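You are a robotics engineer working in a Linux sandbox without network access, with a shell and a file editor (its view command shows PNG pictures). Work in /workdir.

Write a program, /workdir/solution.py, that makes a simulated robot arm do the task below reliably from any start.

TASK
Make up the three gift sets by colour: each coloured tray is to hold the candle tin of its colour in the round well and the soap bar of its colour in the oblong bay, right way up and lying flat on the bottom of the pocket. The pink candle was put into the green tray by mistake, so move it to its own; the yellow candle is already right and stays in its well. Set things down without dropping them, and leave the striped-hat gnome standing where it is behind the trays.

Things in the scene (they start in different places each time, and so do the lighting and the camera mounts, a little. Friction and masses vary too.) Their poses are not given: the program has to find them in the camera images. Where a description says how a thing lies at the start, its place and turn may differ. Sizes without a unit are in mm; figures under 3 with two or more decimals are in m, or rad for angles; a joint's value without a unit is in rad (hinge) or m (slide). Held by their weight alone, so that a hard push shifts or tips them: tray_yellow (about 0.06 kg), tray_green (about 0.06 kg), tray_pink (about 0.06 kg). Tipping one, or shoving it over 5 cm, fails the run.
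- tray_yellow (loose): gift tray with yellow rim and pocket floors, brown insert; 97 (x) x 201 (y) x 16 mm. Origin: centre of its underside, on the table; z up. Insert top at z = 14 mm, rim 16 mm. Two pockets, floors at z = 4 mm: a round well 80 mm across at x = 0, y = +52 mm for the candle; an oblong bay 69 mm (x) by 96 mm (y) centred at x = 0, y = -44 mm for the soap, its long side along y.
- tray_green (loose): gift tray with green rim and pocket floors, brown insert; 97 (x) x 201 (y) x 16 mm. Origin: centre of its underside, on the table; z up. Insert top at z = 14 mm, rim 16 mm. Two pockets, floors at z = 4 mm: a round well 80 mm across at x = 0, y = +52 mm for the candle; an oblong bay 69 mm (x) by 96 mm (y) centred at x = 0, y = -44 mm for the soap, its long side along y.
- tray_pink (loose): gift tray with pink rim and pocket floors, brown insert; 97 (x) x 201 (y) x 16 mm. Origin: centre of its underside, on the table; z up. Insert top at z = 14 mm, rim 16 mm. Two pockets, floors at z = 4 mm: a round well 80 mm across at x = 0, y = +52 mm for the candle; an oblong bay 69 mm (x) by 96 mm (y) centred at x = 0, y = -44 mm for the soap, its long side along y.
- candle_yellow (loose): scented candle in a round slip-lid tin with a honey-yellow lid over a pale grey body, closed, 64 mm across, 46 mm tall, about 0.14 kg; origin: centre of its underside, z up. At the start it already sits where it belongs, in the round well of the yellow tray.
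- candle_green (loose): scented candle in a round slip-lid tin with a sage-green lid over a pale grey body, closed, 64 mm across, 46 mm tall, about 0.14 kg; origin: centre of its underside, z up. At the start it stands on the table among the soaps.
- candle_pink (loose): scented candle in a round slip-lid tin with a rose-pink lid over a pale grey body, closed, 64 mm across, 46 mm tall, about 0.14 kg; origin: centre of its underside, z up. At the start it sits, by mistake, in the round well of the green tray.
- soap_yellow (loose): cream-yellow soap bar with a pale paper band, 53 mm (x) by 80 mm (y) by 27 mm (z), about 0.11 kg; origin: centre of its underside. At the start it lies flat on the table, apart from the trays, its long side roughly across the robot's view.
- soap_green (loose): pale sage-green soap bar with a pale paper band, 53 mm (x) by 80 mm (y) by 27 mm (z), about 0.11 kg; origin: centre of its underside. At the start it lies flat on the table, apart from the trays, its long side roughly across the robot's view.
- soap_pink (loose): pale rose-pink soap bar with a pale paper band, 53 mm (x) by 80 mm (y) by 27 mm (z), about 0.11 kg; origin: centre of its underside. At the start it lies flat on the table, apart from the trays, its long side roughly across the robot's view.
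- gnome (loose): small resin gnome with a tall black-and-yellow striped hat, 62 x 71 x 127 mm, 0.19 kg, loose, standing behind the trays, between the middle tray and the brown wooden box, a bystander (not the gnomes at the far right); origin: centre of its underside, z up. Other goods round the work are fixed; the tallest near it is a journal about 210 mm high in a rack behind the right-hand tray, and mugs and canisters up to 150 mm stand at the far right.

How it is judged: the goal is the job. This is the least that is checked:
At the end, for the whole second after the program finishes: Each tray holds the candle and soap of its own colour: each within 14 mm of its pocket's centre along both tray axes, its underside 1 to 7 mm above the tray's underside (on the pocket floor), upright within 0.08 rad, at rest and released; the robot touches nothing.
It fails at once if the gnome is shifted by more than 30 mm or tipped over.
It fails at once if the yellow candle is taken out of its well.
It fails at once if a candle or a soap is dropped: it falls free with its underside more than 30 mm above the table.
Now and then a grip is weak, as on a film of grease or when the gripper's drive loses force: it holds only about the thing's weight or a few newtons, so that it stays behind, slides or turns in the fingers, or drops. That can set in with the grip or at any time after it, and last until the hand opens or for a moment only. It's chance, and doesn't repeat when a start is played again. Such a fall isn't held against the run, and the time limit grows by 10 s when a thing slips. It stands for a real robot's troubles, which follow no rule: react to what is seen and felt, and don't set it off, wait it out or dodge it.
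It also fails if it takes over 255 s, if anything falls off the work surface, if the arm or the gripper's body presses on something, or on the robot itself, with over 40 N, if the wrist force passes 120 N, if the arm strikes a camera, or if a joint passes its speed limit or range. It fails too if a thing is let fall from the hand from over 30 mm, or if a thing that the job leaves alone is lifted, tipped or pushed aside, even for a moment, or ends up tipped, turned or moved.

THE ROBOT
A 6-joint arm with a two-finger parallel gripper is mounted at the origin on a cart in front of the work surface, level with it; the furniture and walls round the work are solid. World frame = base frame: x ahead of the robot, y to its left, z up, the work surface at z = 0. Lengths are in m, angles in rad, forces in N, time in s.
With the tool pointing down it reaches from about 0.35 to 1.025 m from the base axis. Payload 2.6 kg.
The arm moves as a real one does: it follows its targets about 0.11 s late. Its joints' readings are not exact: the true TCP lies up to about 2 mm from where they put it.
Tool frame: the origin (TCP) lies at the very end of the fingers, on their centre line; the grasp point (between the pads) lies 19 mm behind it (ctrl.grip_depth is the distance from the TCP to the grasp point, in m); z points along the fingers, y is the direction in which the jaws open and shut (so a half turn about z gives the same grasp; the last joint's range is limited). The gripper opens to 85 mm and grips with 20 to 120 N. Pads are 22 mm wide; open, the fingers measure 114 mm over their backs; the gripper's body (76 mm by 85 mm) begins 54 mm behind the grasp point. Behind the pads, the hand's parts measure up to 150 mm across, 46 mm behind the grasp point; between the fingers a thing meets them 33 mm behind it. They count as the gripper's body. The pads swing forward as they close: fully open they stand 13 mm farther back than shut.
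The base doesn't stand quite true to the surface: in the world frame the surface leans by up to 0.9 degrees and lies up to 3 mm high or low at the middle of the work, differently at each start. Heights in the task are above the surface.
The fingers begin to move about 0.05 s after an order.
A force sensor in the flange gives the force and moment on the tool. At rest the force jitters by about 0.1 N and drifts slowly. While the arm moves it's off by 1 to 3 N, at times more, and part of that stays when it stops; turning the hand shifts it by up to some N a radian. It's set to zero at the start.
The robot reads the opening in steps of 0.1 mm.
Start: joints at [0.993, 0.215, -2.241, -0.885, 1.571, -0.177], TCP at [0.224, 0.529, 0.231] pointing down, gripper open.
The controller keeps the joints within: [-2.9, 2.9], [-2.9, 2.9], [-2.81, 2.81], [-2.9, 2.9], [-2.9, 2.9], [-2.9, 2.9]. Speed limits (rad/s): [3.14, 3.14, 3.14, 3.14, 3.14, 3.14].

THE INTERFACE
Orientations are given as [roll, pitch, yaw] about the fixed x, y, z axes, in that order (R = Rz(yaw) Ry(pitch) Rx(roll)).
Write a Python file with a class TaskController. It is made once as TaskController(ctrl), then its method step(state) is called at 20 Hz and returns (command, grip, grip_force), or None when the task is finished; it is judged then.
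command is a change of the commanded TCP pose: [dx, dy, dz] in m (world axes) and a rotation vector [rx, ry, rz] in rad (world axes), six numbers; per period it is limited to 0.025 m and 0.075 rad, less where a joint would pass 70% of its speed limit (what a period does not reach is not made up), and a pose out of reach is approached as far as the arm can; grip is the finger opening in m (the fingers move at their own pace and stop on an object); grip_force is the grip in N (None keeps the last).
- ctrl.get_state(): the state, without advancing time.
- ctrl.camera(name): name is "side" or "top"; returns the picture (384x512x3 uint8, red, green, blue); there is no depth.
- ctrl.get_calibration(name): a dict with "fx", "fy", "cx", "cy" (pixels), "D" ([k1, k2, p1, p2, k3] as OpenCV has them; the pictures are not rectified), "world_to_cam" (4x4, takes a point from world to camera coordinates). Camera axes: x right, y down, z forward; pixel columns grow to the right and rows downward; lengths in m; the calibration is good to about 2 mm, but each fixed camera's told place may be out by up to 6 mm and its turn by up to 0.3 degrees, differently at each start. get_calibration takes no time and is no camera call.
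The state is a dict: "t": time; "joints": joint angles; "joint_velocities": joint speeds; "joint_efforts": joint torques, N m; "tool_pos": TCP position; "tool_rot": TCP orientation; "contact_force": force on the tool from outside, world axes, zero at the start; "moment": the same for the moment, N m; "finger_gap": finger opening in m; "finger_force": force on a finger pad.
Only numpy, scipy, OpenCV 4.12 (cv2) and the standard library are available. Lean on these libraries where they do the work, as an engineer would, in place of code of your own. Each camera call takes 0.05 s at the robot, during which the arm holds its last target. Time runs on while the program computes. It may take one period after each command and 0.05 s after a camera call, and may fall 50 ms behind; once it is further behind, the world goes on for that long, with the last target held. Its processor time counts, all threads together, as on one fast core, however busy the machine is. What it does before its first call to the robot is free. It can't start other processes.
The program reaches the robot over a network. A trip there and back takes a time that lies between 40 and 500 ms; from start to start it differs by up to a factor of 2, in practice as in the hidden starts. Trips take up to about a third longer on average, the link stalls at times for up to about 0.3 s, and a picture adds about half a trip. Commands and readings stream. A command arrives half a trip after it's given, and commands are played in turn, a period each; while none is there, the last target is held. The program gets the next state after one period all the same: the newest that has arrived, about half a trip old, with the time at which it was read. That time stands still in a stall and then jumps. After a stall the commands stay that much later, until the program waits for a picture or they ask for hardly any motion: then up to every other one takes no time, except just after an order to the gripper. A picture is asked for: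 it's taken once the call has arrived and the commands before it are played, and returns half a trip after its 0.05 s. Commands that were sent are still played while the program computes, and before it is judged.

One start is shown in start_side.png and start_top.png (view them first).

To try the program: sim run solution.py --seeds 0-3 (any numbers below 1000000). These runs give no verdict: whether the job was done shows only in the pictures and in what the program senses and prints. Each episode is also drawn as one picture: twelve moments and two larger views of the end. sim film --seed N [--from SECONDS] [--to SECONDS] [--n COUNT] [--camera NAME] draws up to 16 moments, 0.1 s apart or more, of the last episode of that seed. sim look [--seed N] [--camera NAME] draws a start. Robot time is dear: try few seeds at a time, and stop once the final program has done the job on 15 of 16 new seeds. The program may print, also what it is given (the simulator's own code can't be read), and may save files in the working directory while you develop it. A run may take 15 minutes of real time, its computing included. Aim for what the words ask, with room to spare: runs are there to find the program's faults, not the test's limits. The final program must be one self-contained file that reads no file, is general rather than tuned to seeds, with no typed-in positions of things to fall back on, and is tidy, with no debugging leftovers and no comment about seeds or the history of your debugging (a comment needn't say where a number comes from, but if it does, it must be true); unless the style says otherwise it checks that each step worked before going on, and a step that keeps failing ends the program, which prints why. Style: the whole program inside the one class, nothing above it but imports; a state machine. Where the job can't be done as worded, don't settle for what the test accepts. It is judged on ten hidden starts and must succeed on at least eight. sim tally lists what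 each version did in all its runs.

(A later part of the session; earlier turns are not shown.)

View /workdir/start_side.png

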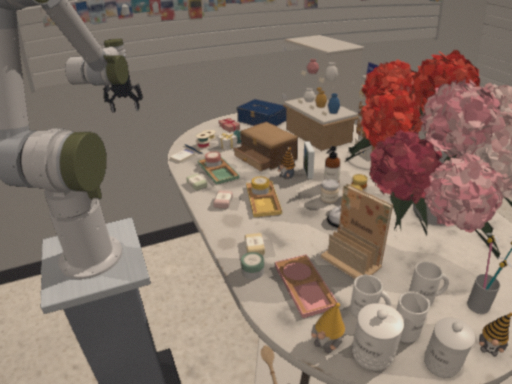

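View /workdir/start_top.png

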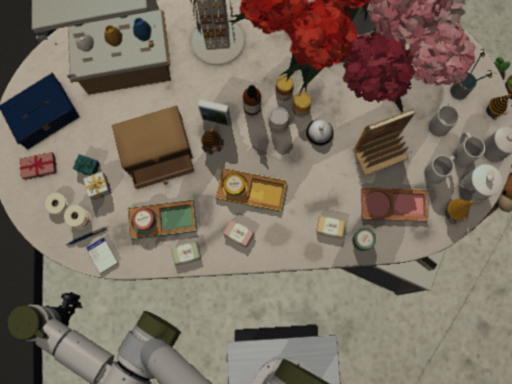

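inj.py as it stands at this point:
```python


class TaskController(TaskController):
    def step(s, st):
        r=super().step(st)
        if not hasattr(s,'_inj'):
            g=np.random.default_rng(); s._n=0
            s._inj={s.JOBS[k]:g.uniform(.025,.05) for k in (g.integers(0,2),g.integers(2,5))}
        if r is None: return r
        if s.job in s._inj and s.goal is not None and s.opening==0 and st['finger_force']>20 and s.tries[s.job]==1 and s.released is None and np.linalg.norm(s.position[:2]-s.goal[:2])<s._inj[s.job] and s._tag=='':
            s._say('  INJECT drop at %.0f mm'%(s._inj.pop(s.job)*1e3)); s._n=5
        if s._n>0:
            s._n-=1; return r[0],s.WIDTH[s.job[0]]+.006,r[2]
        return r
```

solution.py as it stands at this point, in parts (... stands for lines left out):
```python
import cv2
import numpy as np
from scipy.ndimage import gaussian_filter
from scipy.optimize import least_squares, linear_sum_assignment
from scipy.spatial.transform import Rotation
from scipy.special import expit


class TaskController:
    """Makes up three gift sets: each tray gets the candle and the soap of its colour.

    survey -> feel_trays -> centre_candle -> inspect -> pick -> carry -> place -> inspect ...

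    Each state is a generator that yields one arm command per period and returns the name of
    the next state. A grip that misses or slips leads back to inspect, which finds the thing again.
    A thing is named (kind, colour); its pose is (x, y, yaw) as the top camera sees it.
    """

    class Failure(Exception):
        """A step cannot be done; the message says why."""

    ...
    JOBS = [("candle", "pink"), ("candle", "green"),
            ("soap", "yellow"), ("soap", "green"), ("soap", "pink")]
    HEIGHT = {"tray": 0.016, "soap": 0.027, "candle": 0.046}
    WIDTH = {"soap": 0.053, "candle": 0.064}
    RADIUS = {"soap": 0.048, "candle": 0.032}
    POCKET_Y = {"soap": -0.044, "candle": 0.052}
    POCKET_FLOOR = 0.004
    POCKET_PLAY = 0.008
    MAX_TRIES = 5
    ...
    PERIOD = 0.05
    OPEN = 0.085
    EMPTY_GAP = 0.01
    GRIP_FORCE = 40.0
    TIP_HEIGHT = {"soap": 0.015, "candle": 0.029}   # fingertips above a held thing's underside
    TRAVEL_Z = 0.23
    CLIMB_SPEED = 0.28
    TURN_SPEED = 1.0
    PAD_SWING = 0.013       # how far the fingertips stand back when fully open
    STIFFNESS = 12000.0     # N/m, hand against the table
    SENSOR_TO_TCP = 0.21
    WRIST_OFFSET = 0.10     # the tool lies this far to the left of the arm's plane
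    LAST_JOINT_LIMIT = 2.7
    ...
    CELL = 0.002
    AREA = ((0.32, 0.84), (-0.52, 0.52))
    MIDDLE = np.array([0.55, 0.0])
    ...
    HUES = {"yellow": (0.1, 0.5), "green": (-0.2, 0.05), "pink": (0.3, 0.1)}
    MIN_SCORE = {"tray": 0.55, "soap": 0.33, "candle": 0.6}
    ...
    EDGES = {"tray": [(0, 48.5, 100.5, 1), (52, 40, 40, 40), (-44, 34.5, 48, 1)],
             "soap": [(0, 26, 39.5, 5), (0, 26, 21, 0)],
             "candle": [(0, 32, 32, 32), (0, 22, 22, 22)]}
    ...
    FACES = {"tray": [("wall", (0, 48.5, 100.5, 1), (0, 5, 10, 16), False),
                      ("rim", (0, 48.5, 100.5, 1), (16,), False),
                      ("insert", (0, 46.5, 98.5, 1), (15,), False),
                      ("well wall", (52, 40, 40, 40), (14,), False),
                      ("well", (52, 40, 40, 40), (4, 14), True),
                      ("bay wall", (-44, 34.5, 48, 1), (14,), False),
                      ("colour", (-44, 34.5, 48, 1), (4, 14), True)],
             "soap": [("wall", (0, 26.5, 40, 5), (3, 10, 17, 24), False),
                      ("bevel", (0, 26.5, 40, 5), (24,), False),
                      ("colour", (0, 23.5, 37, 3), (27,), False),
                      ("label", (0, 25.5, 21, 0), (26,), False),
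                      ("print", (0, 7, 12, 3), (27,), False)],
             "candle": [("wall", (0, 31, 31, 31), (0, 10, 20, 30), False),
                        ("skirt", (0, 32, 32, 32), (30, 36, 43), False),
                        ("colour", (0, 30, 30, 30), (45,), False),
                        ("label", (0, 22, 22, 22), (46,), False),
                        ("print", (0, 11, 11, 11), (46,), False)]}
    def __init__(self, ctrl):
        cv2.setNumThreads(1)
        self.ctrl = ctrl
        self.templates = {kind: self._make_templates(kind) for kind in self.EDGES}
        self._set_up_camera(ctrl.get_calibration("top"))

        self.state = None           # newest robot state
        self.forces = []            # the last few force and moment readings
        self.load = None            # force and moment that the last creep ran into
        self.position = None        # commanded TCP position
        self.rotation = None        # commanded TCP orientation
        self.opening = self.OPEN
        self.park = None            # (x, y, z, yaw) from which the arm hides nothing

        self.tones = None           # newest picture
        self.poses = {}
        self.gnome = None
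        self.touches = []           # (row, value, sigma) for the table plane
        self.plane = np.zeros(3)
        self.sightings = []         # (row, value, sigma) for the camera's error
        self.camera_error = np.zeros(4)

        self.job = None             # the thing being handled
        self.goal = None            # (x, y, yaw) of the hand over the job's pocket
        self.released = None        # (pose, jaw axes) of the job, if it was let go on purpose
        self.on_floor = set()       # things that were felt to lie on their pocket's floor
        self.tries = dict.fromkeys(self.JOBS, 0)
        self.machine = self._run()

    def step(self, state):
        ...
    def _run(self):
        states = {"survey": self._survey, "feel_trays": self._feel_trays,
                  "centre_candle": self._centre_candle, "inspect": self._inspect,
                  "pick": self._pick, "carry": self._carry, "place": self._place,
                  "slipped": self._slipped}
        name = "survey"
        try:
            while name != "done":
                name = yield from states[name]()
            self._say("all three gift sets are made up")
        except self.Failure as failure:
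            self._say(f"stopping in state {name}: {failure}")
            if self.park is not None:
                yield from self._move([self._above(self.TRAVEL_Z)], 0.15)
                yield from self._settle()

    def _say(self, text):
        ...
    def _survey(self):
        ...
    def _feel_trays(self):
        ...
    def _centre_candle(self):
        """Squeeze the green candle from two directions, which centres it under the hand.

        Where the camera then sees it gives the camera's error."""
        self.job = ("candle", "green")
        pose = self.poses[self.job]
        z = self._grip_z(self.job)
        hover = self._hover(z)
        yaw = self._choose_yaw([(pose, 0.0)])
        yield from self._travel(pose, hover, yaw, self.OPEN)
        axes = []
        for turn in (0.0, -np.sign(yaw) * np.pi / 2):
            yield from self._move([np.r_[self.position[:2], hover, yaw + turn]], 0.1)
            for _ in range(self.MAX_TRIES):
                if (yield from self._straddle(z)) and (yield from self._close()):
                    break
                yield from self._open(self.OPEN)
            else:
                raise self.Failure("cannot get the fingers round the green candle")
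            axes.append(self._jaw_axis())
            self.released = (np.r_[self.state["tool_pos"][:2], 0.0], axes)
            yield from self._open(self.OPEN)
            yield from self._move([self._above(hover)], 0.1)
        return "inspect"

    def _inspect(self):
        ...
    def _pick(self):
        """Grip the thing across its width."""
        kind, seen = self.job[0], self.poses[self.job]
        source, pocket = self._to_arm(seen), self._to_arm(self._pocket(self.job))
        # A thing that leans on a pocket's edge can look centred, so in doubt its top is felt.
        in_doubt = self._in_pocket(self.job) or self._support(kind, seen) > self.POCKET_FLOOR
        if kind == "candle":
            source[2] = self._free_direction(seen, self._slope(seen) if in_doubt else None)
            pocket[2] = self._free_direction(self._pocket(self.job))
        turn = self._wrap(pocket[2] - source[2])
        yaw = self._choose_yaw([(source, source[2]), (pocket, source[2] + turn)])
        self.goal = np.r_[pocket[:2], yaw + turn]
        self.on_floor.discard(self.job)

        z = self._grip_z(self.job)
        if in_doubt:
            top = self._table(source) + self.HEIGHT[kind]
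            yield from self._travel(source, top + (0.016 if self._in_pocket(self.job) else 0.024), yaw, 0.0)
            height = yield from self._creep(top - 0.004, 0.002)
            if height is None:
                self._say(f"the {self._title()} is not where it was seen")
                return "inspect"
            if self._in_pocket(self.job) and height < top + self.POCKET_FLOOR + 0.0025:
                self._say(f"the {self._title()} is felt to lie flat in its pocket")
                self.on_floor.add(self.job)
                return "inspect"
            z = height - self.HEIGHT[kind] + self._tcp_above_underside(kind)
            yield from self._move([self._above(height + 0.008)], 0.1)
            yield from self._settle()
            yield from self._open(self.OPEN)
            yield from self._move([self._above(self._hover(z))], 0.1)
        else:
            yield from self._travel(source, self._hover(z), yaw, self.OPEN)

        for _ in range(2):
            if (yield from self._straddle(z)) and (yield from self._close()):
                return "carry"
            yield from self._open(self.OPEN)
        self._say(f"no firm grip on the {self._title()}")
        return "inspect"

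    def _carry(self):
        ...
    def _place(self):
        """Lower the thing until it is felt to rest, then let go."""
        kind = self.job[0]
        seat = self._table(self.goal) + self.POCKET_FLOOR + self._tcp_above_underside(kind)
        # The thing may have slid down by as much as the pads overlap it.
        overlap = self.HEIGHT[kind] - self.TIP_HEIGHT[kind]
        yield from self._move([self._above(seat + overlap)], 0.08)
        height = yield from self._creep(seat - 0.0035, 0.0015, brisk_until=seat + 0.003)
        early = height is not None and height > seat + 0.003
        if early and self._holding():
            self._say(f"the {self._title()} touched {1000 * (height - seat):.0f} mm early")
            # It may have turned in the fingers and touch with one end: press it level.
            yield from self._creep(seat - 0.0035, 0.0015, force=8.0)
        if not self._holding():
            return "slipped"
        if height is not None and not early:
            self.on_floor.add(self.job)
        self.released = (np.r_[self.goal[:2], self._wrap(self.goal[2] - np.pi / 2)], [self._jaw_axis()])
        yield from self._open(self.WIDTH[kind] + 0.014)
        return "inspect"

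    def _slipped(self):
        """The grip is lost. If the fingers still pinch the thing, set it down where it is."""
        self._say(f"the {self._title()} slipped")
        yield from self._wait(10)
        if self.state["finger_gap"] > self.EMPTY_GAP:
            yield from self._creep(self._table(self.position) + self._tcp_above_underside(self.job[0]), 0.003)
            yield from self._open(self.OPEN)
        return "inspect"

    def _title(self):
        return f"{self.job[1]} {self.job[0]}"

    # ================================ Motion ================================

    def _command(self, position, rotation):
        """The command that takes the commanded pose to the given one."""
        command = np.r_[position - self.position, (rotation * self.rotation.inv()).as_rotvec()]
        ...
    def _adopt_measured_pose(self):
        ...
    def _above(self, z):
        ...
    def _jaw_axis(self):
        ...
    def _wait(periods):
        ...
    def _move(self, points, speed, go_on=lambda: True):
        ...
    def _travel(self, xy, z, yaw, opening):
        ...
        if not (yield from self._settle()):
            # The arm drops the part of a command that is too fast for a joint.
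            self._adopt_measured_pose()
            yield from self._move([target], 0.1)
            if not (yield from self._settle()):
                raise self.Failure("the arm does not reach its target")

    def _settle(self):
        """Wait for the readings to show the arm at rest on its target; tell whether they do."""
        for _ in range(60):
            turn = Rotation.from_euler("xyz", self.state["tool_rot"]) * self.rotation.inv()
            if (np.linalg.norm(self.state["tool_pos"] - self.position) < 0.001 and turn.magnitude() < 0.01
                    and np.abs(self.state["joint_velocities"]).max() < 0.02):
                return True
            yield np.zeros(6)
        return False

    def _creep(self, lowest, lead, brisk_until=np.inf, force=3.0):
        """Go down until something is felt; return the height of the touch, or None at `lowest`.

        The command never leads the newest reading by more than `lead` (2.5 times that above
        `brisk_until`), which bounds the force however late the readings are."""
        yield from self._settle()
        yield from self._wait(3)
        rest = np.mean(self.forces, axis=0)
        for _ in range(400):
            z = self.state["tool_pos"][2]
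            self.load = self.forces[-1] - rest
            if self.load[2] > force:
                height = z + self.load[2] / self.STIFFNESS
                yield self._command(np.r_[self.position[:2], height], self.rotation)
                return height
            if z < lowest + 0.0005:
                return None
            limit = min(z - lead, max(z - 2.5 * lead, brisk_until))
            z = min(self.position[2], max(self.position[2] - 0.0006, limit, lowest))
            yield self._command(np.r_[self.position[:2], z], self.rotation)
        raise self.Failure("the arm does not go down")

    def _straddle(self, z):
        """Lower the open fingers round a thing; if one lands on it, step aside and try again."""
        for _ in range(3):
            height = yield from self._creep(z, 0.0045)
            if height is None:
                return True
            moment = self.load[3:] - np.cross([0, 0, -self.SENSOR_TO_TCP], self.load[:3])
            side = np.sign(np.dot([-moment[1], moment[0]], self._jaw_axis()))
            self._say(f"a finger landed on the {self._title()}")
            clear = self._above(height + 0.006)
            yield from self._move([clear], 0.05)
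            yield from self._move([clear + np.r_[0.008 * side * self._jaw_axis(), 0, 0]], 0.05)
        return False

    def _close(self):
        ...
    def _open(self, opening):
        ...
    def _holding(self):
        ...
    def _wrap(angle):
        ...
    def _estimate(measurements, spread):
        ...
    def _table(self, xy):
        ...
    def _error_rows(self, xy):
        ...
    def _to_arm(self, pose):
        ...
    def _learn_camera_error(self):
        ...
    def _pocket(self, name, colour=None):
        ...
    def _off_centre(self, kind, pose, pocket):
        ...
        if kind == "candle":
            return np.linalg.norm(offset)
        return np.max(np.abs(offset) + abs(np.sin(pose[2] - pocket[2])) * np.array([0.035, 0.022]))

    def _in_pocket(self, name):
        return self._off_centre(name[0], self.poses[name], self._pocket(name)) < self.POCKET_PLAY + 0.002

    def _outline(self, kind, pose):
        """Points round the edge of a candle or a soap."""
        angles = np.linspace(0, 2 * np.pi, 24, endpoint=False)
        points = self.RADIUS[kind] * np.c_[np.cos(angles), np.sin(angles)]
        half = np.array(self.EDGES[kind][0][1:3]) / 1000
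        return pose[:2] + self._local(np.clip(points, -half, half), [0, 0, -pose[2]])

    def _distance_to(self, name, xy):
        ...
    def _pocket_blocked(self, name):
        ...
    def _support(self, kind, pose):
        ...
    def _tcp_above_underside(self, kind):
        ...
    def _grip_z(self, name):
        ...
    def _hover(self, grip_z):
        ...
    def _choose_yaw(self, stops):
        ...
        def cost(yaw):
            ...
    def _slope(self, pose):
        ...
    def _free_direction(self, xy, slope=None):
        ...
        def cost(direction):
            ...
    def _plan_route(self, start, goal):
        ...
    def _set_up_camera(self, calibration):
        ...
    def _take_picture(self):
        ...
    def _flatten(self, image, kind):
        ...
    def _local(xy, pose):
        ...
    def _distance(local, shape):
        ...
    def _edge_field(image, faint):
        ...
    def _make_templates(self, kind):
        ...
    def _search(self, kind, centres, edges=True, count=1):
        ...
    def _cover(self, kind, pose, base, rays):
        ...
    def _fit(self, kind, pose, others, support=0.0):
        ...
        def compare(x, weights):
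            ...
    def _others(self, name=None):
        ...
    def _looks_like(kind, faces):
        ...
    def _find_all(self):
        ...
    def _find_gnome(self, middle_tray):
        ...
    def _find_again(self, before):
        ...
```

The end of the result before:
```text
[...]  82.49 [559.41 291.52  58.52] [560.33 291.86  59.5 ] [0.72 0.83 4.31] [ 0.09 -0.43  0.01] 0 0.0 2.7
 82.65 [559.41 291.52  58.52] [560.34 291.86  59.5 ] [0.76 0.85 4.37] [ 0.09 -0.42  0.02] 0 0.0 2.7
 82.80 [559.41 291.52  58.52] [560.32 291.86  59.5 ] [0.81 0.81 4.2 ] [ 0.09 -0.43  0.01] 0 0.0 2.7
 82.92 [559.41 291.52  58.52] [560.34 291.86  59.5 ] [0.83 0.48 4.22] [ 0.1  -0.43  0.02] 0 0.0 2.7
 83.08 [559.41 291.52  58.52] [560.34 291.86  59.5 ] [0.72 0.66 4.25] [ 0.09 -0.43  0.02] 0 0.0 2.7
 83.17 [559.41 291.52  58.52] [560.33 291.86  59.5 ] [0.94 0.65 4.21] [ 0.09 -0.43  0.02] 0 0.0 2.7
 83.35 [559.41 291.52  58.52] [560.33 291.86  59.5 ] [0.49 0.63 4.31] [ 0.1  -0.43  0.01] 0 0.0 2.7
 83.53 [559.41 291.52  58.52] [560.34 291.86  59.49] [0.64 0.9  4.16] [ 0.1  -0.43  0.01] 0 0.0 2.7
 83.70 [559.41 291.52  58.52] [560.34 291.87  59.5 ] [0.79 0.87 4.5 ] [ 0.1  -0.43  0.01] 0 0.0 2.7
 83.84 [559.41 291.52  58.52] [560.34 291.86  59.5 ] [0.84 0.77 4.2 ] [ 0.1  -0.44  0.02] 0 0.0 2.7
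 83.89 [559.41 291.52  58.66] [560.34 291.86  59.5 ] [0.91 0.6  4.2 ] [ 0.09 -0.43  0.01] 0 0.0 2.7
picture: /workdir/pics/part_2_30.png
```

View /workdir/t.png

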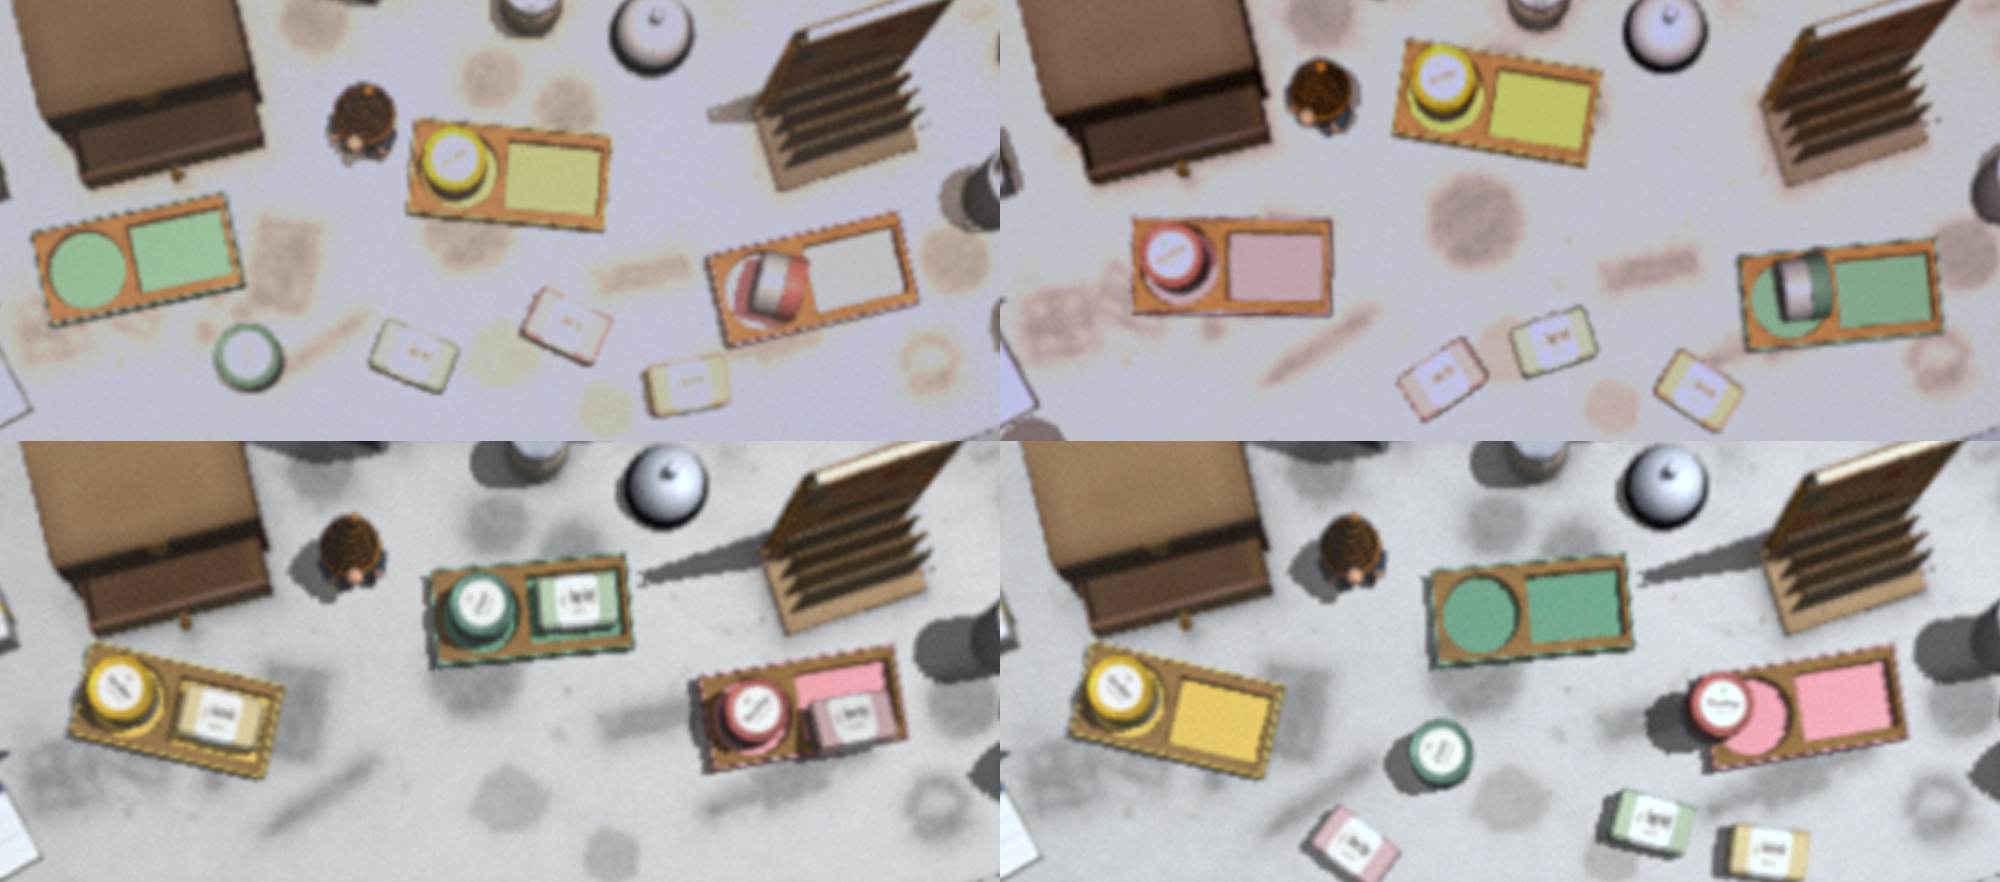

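```bash
cd /workdir; python3 - <<'E'
s=open('solution.py').read()
def rep(a,b,n=1):
    global s
    assert s.count(a)==n,(s.count(a),a)
    s=s.replace(a,b)
def between(a,b,new):
    global s
    i=s.index(a);j=s.index(b,i);s=s[:i]+new+s[j:]
rep("in_doubt = self._in_pocket(self.job) or","self.in_doubt = self._in_pocket(self.job) or")
rep("self._slope(seen) if in_doubt else None","self._slope(seen) if self.in_doubt else None")
between("        z = self._grip_z(self.job)\n        if in_doubt:","        else:\n            yield from self._travel(source, self._hover(z)",'''        z = self._grip_z(self.job)
        if self.in_doubt:
            yield from self._travel(source, self._table(source) + self.HEIGHT[kind] + 0.024, yaw, 0.0)
            underside = yield from self._feel_underside()
            if underside is None:
                self._say(f"the {self._title()} is not where it was seen")
                return "inspect"
            if self._in_pocket(self.job) and self._at_floor_level(underside):
                self.on_floor.add(self.job)
                return "inspect"
            yield from self._move([self._above(self.position[2] + 0.008)], 0.1)
            yield from self._settle()
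            yield from self._open(self.OPEN)
            # Grip deep enough to catch the low side of a tilted thing, but above a tray's rim.
            underside = max(underside - 0.008, self._table(source) + self.POCKET_FLOOR)
            z = underside + self._tcp_above_underside(kind)
''')
rep('''            yield from self._settle()
            if not self._holding():
''','''            yield from self._settle(self._holding)
            if not self._holding():
''')
between("        if height is not None and not early:","    def _slipped(self):",'''        self.released = (np.r_[self.goal[:2], self._wrap(self.goal[2] - np.pi / 2)], [self._jaw_axis()])
        yield from self._open(self.WIDTH[kind] + 0.014)
        if height is None or early or self.in_doubt:
            return "check_seat"
        self.on_floor.add(self.job)
        return "inspect"

    def _check_seat(self):
        """The set-down left doubt that the thing lies flat in its pocket: feel how high its top is."""
        yield from self._move([self._above(self._table(self.goal) + self.HEIGHT[self.job[0]] + 0.02)], 0.15)
        yield from self._settle()
        self.opening = 0.0
        yield from self._wait(12)
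        underside = yield from self._feel_underside()
        if underside is not None and self._at_floor_level(underside):
            self.on_floor.add(self.job)
        else:
            self._say(f"the {self._title()} does not lie flat in its pocket")
        return "inspect"

''')
rep('''                  "slipped": self._slipped}''','''                  "check_seat": self._check_seat, "slipped": self._slipped}''')
rep('''        self.released = None        # (pose''','''        self.in_doubt = False       # whether the job may have lain askew when it was gripped
        self.released = None        # (pose''')
between("    def _settle(self):","    def _creep(",'''    def _settle(self, go_on=lambda: True):
        """Wait for the readings to show the arm at rest on its target; tell whether they do."""
        for period in range(60):
            turn = Rotation.from_euler("xyz", self.state["tool_rot"]) * self.rotation.inv()
            # Friction in the joints can hold the arm a little off its target.
            tolerance = 0.001 if period < 25 else 0.003
            if (np.linalg.norm(self.state["tool_pos"] - self.position) < tolerance and turn.magnitude() < 0.01
                    and np.abs(self.state["joint_velocities"]).max() < 0.02):
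                return True
            if not go_on():
                break
            yield np.zeros(6)
        return False

''')
between("        for _ in range(400):","    def _straddle(",'''        held_up = 0
        while held_up < 40:
            z = self.state["tool_pos"][2]
            self.load = self.forces[-1] - rest
            if self.load[2] > force:
                height = z + self.load[2] / self.STIFFNESS
                yield self._command(np.r_[self.position[:2], height], self.rotation)
                return height
            if z < lowest + 0.0005:
                break
            # Joint friction can swallow the lead, so it grows while the arm stands still.
            limit = min(z - lead, max(z - 2.5 * lead, brisk_until)) - (0.0003 if held_up > 20 else 0) * held_up / 10
            z = min(self.position[2], max(self.position[2] - 0.0006, limit, lowest))
            held_up = held_up + 1 if self.position[2] - z < 0.00005 else 0
            yield self._command(np.r_[self.position[:2], z], self.rotation)
        return None

    def _feel_underside(self):
        """Touch the job's top with the shut fingers; return how high its underside is, or None."""
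        height = self.HEIGHT[self.job[0]]
        top = yield from self._creep(self._table(self.position) + height - 0.004, 0.0025)
        return None if top is None else top - height

''')
# simpler, bounded form of the loop
between("        held_up = 0\n","    def _feel_underside(",'''        waited = 0
        while True:
            z = self.state["tool_pos"][2]
            self.load = self.forces[-1] - rest
            if self.load[2] > force:
                height = z + self.load[2] / self.STIFFNESS
                yield self._command(np.r_[self.position[:2], height], self.rotation)
                return height
            # Friction in the joints can hold the arm back, so no wait for it is endless.
            overdue = waited > 25
            if z < lowest + 0.0005 or (overdue and self.position[2] <= lowest):
                return None
            limit = -np.inf if overdue else min(z - lead, max(z - 2.5 * lead, brisk_until))
            z = min(self.position[2], max(self.position[2] - 0.0006, limit, lowest))
            waited = waited + 1 if self.position[2] - z < 0.00005 else 0
            yield self._command(np.r_[self.position[:2], z], self.rotation)

''')
rep('''    def _outline(''','''    def _at_floor_level(self, underside):
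        return abs(underside - self._table(self.position) - self.POCKET_FLOOR) < 0.0028

    def _outline(''')
rep('''inspect -> pick -> carry -> place -> inspect ...
''','''inspect -> pick -> carry -> place -> inspect ...
    with check_seat after a doubtful set-down, and slipped after a lost grip.
''')
rep('''the next state. A grip that misses or slips leads back to inspect, which finds the thing again.''','''the next state. Every attempt ends in inspect, which looks at what came of it.''')
open('solution.py','w').write(s)
E
sed -i 's/for k in (g.integers(0,2),g.integers(2,5))/for k in g.choice([2,3,4],2,replace=False)/' inj.py; cat solution.py wrap.py inj.py > drop_test.py; sim run drop_test.py --seeds 15,30,39
```

```text
seed 15: ran (224.62 s, 6.82 s of it while the program computed)
  peaks (forces smoothed over 0.04 s; joint_speed as a share of its limit): {'wrist_N': 14.08, 'joint_speed': 0.46}
  printed:
    [ 12.4 s]   touch 16.3 above lowest, z=6.3
    [ 21.0 s]   touch 11.3 above lowest, z=2.3
    [ 28.8 s]   touch 12.8 above lowest, z=-1.5
    [ 38.6 s]   close True gap 62.0 f 44
    [ 47.3 s]   close True gap 61.2 f 44
    [ 52.6 s]   look 1.09s None off [684.3, 190.2, 206.0, 221.0, 307.7] traymove [0.7, 0.4, 2.1]
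    [ 52.6 s]   seen-released [-1.1  3.2  0. ] err [-1.1  3.2 -0.   0.1] plane [-1.4  2.3 11.3]
    [ 52.6 s] moving the pink candle, try 1
    [ 61.4 s]   close True gap 62.1 f 44
    [ 73.6 s]   touch 4.3 above lowest, z=22.6
    [ 79.5 s]   look 1.02s None off [1.1, 190.5, 206.0, 221.3, 307.5] traymove [0.0, 0.1, 0.2]
    [ 79.5 s]   seen-released [ 0.2 -0.8  0. ] err [-1.   3.2  0.2  0.1] plane [-1.4  2.3 11.3]
    [ 79.5 s] moving the green candle, try 1
    [ 88.7 s]   close True gap 62.0 f 44
    [ 98.9 s]   touch 4.4 above lowest, z=30.4
    [103.3 s]   look 0.93s None off [1.1, 1.0, 205.9, 220.9, 307.6] traymove [0.0, 0.2, 0.0]
    [103.3 s]   seen-released [ 0.7  0.5 -0. ] err [-0.8  3.1 -0.3  0.3] plane [-1.4  2.3 11.3]
    [103.3 s] moving the yellow soap, try 1
    [111.9 s]   close True gap 51.4 f 46
    [121.2 s]   touch 4.1 above lowest, z=13.5
    [126.5 s]   look 1.06s None off [1.1, 1.0, 0.9, 221.0, 307.5] traymove [0.1, 0.0, 0.0]
    [126.5 s]   seen-released [-0.7 -0.8 -0.2] err [-0.9  3.1 -0.4  0.2] plane [-1.4  2.3 11.3]
    [126.5 s] moving the green soap, try 1
    [134.8 s]   close True gap 51.4 f 45
    [137.7 s]   INJECT drop at 31 mm
    [138.7 s] the green soap slipped
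    [142.8 s]   look 2.00s None off [1.1, 1.0, 1.0, 26.4, 307.6] traymove [0.0, 0.1, 0.0]
    [142.8 s] moving the green soap, try 2
    [151.5 s]   touch 18.8 above lowest, z=43.7
    [160.8 s]   close True gap 51.8 f 42
    [177.6 s]   touch 7.7 above lowest, z=32.9
    [181.3 s]   look 1.06s None off [1.1, 1.0, 1.0, 0.9, 307.6] traymove [0.0, 0.1, 0.0]
    [181.3 s]   seen-released [ 0.4 -0.6 -0.5] err [-0.9  3.1 -0.4  0.2] plane [-1.4  2.3 11.3]
    [181.3 s] moving the pink soap, try 1
    [189.6 s]   close True gap 51.4 f 45
    [190.8 s] the pink soap slipped
    [195.6 s]   look 1.89s None off [1.1, 1.0, 1.1, 0.9, 307.2] traymove [0.0, 0.0, 0.0]
    [195.6 s] moving the pink soap, try 2
    [204.6 s]   close True gap 51.4 f 46
    [215.4 s]   touch 4.4 above lowest, z=10.2
    [221.5 s]   look 0.87s None off [0.9, 1.0, 1.1, 0.9, 0.7] traymove [0.0, 0.0, 0.2]
    [221.5 s]   seen-released [-0.7  0.1  0.2] err [-0.9  3.  -0.6  0.3] plane [-1.4  2.3 11.3]
    [221.5 s] all three gift sets are made up
    log 218221856
seed 30: ran (252.73 s, 6.81 s of it while the program computed)
  peaks (forces smoothed over 0.04 s; joint_speed as a share of its limit): {'wrist_N': 15.21, 'joint_speed': 0.52}
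  printed:
    [ 14.6 s]   touch 12.1 above lowest, z=2.1
    [ 21.6 s]   touch 16.8 above lowest, z=5.9
    [ 29.8 s]   touch 12.9 above lowest, z=6.9
    [ 39.7 s]   close True gap 62.0 f 44
    [ 48.3 s]   close True gap 62.0 f 44
    [ 54.0 s]   look 1.11s None off [290.1, 150.5, 572.0, 238.3, 527.9] traymove [1.1, 0.2, 0.1]
    [ 54.0 s]   seen-released [-6.4 -3.3  0. ] err [-6.4 -3.3  0.1  0. ] plane [ 0.5  7.7 -7.2]
    [ 54.0 s] moving the pink candle, try 1
    [ 64.1 s]   close True gap 62.1 f 44
    [ 74.5 s]   touch 4.0 above lowest, z=28.9
    [ 80.2 s]   look 0.95s None off [1.1, 150.8, 572.0, 238.2, 527.9] traymove [0.0, 0.4, 0.1]
    [ 80.2 s]   seen-released [ 0.2  1.1 -0. ] err [-6.3 -3.2  0.2  0. ] plane [ 0.5  7.7 -7.2]
    [ 80.2 s] moving the green candle, try 1
    [ 89.7 s]   close True gap 62.0 f 44
    [ 99.5 s]   touch 4.8 above lowest, z=28.6
    [104.7 s]   look 0.91s None off [1.1, 0.9, 572.0, 238.3, 528.0] traymove [0.0, 0.4, 0.0]
    [104.7 s]   seen-released [ 0.1 -0.5 -0. ] err [-6.3 -3.3  0.2  0.1] plane [ 0.5  7.7 -7.2]
    [104.7 s] moving the yellow soap, try 1
    [117.1 s]   close True gap 51.4 f 45
    [121.7 s]   INJECT drop at 36 mm
    [122.7 s] the yellow soap slipped
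    [126.8 s]   look 1.80s None off [1.1, 0.9, 25.7, 238.3, 527.9] traymove [0.1, 0.0, 0.0]
    [126.8 s] moving the yellow soap, try 2
    [135.9 s]   touch 16.0 above lowest, z=37.4
    [145.2 s]   close True gap 52.1 f 41
    [162.4 s]   touch 7.4 above lowest, z=28.6
    [166.2 s]   look 1.06s None off [1.1, 0.9, 1.7, 238.4, 528.0] traymove [0.3, 0.0, 0.0]
    [166.2 s]   seen-released [0.4 0.4 2. ] err [-6.2 -3.3  0.1  0.1] plane [ 0.5  7.7 -7.2]
    [166.2 s] moving the green soap, try 1
    [174.8 s]   close True gap 51.6 f 44
    [183.9 s]   touch 4.7 above lowest, z=17.7
    [189.3 s]   look 0.91s None off [1.1, 0.7, 1.6, 2.1, 528.0] traymove [0.0, 0.2, 0.0]
    [189.3 s]   seen-released [-0.5 -2.1 -0.6] err [-6.3 -3.3  0.  -0. ] plane [ 0.5  7.7 -7.2]
    [189.3 s] moving the pink soap, try 1
    [197.8 s]   close True gap 51.4 f 46
    [202.7 s]   INJECT drop at 36 mm
    [203.8 s] the pink soap slipped
    [209.5 s]   look 1.81s None off [1.3, 0.7, 1.6, 2.0, 28.1] traymove [0.0, 0.0, 0.3]
    [209.5 s] moving the pink soap, try 2
    [219.4 s]   touch 17.6 above lowest, z=43.4
    [228.9 s]   close True gap 55.6 f 40
    [236.4 s]   touch 6.2 above lowest, z=20.4
    [244.4 s]   touch 7.5 above lowest, z=33.4
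    [249.7 s]   look 0.95s None off [1.4, 0.7, 1.7, 2.0, 4.9] traymove [0.0, 0.0, 0.3]
    [249.7 s]   seen-released [-2.9 -1.2 -4. ] err [-6.4 -3.5 -1.   0.4] plane [ 0.5  7.7 -7.2]
    [249.7 s] all three gift sets are made up
    log 218221860
seed 39: ran (248.95 s, 7.33 s of it while the program computed)
  peaks (forces smoothed over 0.04 s; joint_speed as a share of its limit): {'wrist_N': 13.74, 'joint_speed': 0.56}
  printed:
    [ 11.1 s]   touch 18.8 above lowest, z=8.8
    [ 18.3 s]   touch 14.3 above lowest, z=7.2
    [ 26.6 s]   touch 10.2 above lowest, z=1.3
    [ 35.6 s]   close True gap 62.3 f 44
    [ 43.1 s]   close True gap 61.9 f 44
    [ 48.1 s]   look 1.14s None off [620.1, 511.4, 269.2, 343.7, 182.3] traymove [1.0, 1.6, 1.3]
    [ 48.1 s]   seen-released [ 2.2 -4.8  0. ] err [ 2.1 -4.7  0.  -0.1] plane [ 2.3  8.7 11.7]
    [ 48.1 s] moving the pink candle, try 1
    [ 56.9 s]   close True gap 62.0 f 44
    [ 67.7 s]   touch 4.1 above lowest, z=32.8
    [ 71.9 s]   look 0.97s None off [1.7, 511.5, 269.3, 343.9, 181.9] traymove [0.0, 0.2, 0.2]
    [ 71.9 s]   seen-released [-0.8  1.5 -0. ] err [ 1.8 -4.6  0.4 -0.5] plane [ 2.3  8.7 11.7]
    [ 71.9 s] moving the green candle, try 1
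    [ 79.9 s]   close True gap 62.3 f 44
    [ 81.0 s] the green candle slipped
    [ 84.9 s]   look 1.05s None off [1.7, 512.0, 269.2, 343.8, 181.9] traymove [0.0, 0.0, 0.0]
    [ 84.9 s] moving the green candle, try 2
    [ 93.0 s]   close True gap 61.9 f 45
    [103.8 s]   touch 4.2 above lowest, z=25.4
    [109.1 s]   look 0.87s None off [1.7, 0.1, 269.2, 343.7, 181.9] traymove [0.0, 0.2, 0.0]
    [109.1 s]   seen-released [-0.   0.2 -0. ] err [ 1.8 -4.6  0.4 -0.5] plane [ 2.3  8.7 11.7]
    [109.1 s] moving the yellow soap, try 1
    [117.2 s]   close True gap 51.4 f 46
    [120.3 s]   INJECT drop at 49 mm
    [121.1 s] the yellow soap slipped
    [125.9 s]   look 1.77s None off [1.7, 0.1, 36.3, 343.7, 181.9] traymove [0.2, 0.0, 0.0]
    [125.9 s] moving the yellow soap, try 2
    [134.4 s]   touch 19.6 above lowest, z=45.1
    [143.8 s]   close True gap 51.8 f 43
    [160.2 s]   touch 7.7 above lowest, z=33.8
    [164.5 s]   look 1.03s None off [1.7, 0.1, 1.9, 343.7, 181.9] traymove [0.3, 0.0, 0.0]
    [164.5 s]   seen-released [ 1.1 -0.4  0.3] err [ 1.9 -4.8  0.4  0. ] plane [ 2.3  8.7 11.7]
    [164.5 s] moving the green soap, try 1
    [172.6 s]   close True gap 51.4 f 46
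    [176.3 s]   INJECT drop at 29 mm
    [177.2 s] the green soap slipped
    [182.5 s]   look 1.88s None off [1.7, 0.3, 1.8, 17.8, 181.9] traymove [0.0, 0.1, 0.0]
    [182.5 s] moving the green soap, try 2
    [192.1 s]   touch 14.3 above lowest, z=34.9
    [201.1 s]   close True gap 51.7 f 44
    [211.2 s]   touch 3.6 above lowest, z=12.3
    [219.2 s]   touch 7.5 above lowest, z=28.0
    [224.4 s]   look 0.88s None off [1.7, 0.2, 1.8, 0.8, 181.9] traymove [0.0, 0.0, 0.0]
    [224.4 s]   seen-released [ 0.2 -0.5  0.9] err [ 1.9 -4.7  0.5 -0. ] plane [ 2.3  8.7 11.7]
    [224.4 s] moving the pink soap, try 1
    [231.9 s]   close True gap 51.4 f 46
    [242.0 s]   touch 4.4 above lowest, z=20.5
    [246.2 s]   look 0.93s None off [1.7, 0.2, 1.8, 0.8, 1.1] traymove [0.0, 0.0, 0.0]
    [246.2 s]   seen-released [ 0.7  0.7 -0.6] err [ 1.9 -4.8  0.4  0. ] plane [ 2.3  8.7 11.7]
    [246.2 s] all three gift sets are made up
    log 218221942
seed 15 drawn, picture: /workdir/pics/film_17_15.png
seed 30 drawn, picture: /workdir/pics/film_17_30.png
seed 39 drawn, picture: /workdir/pics/film_17_39.png
3 run
```

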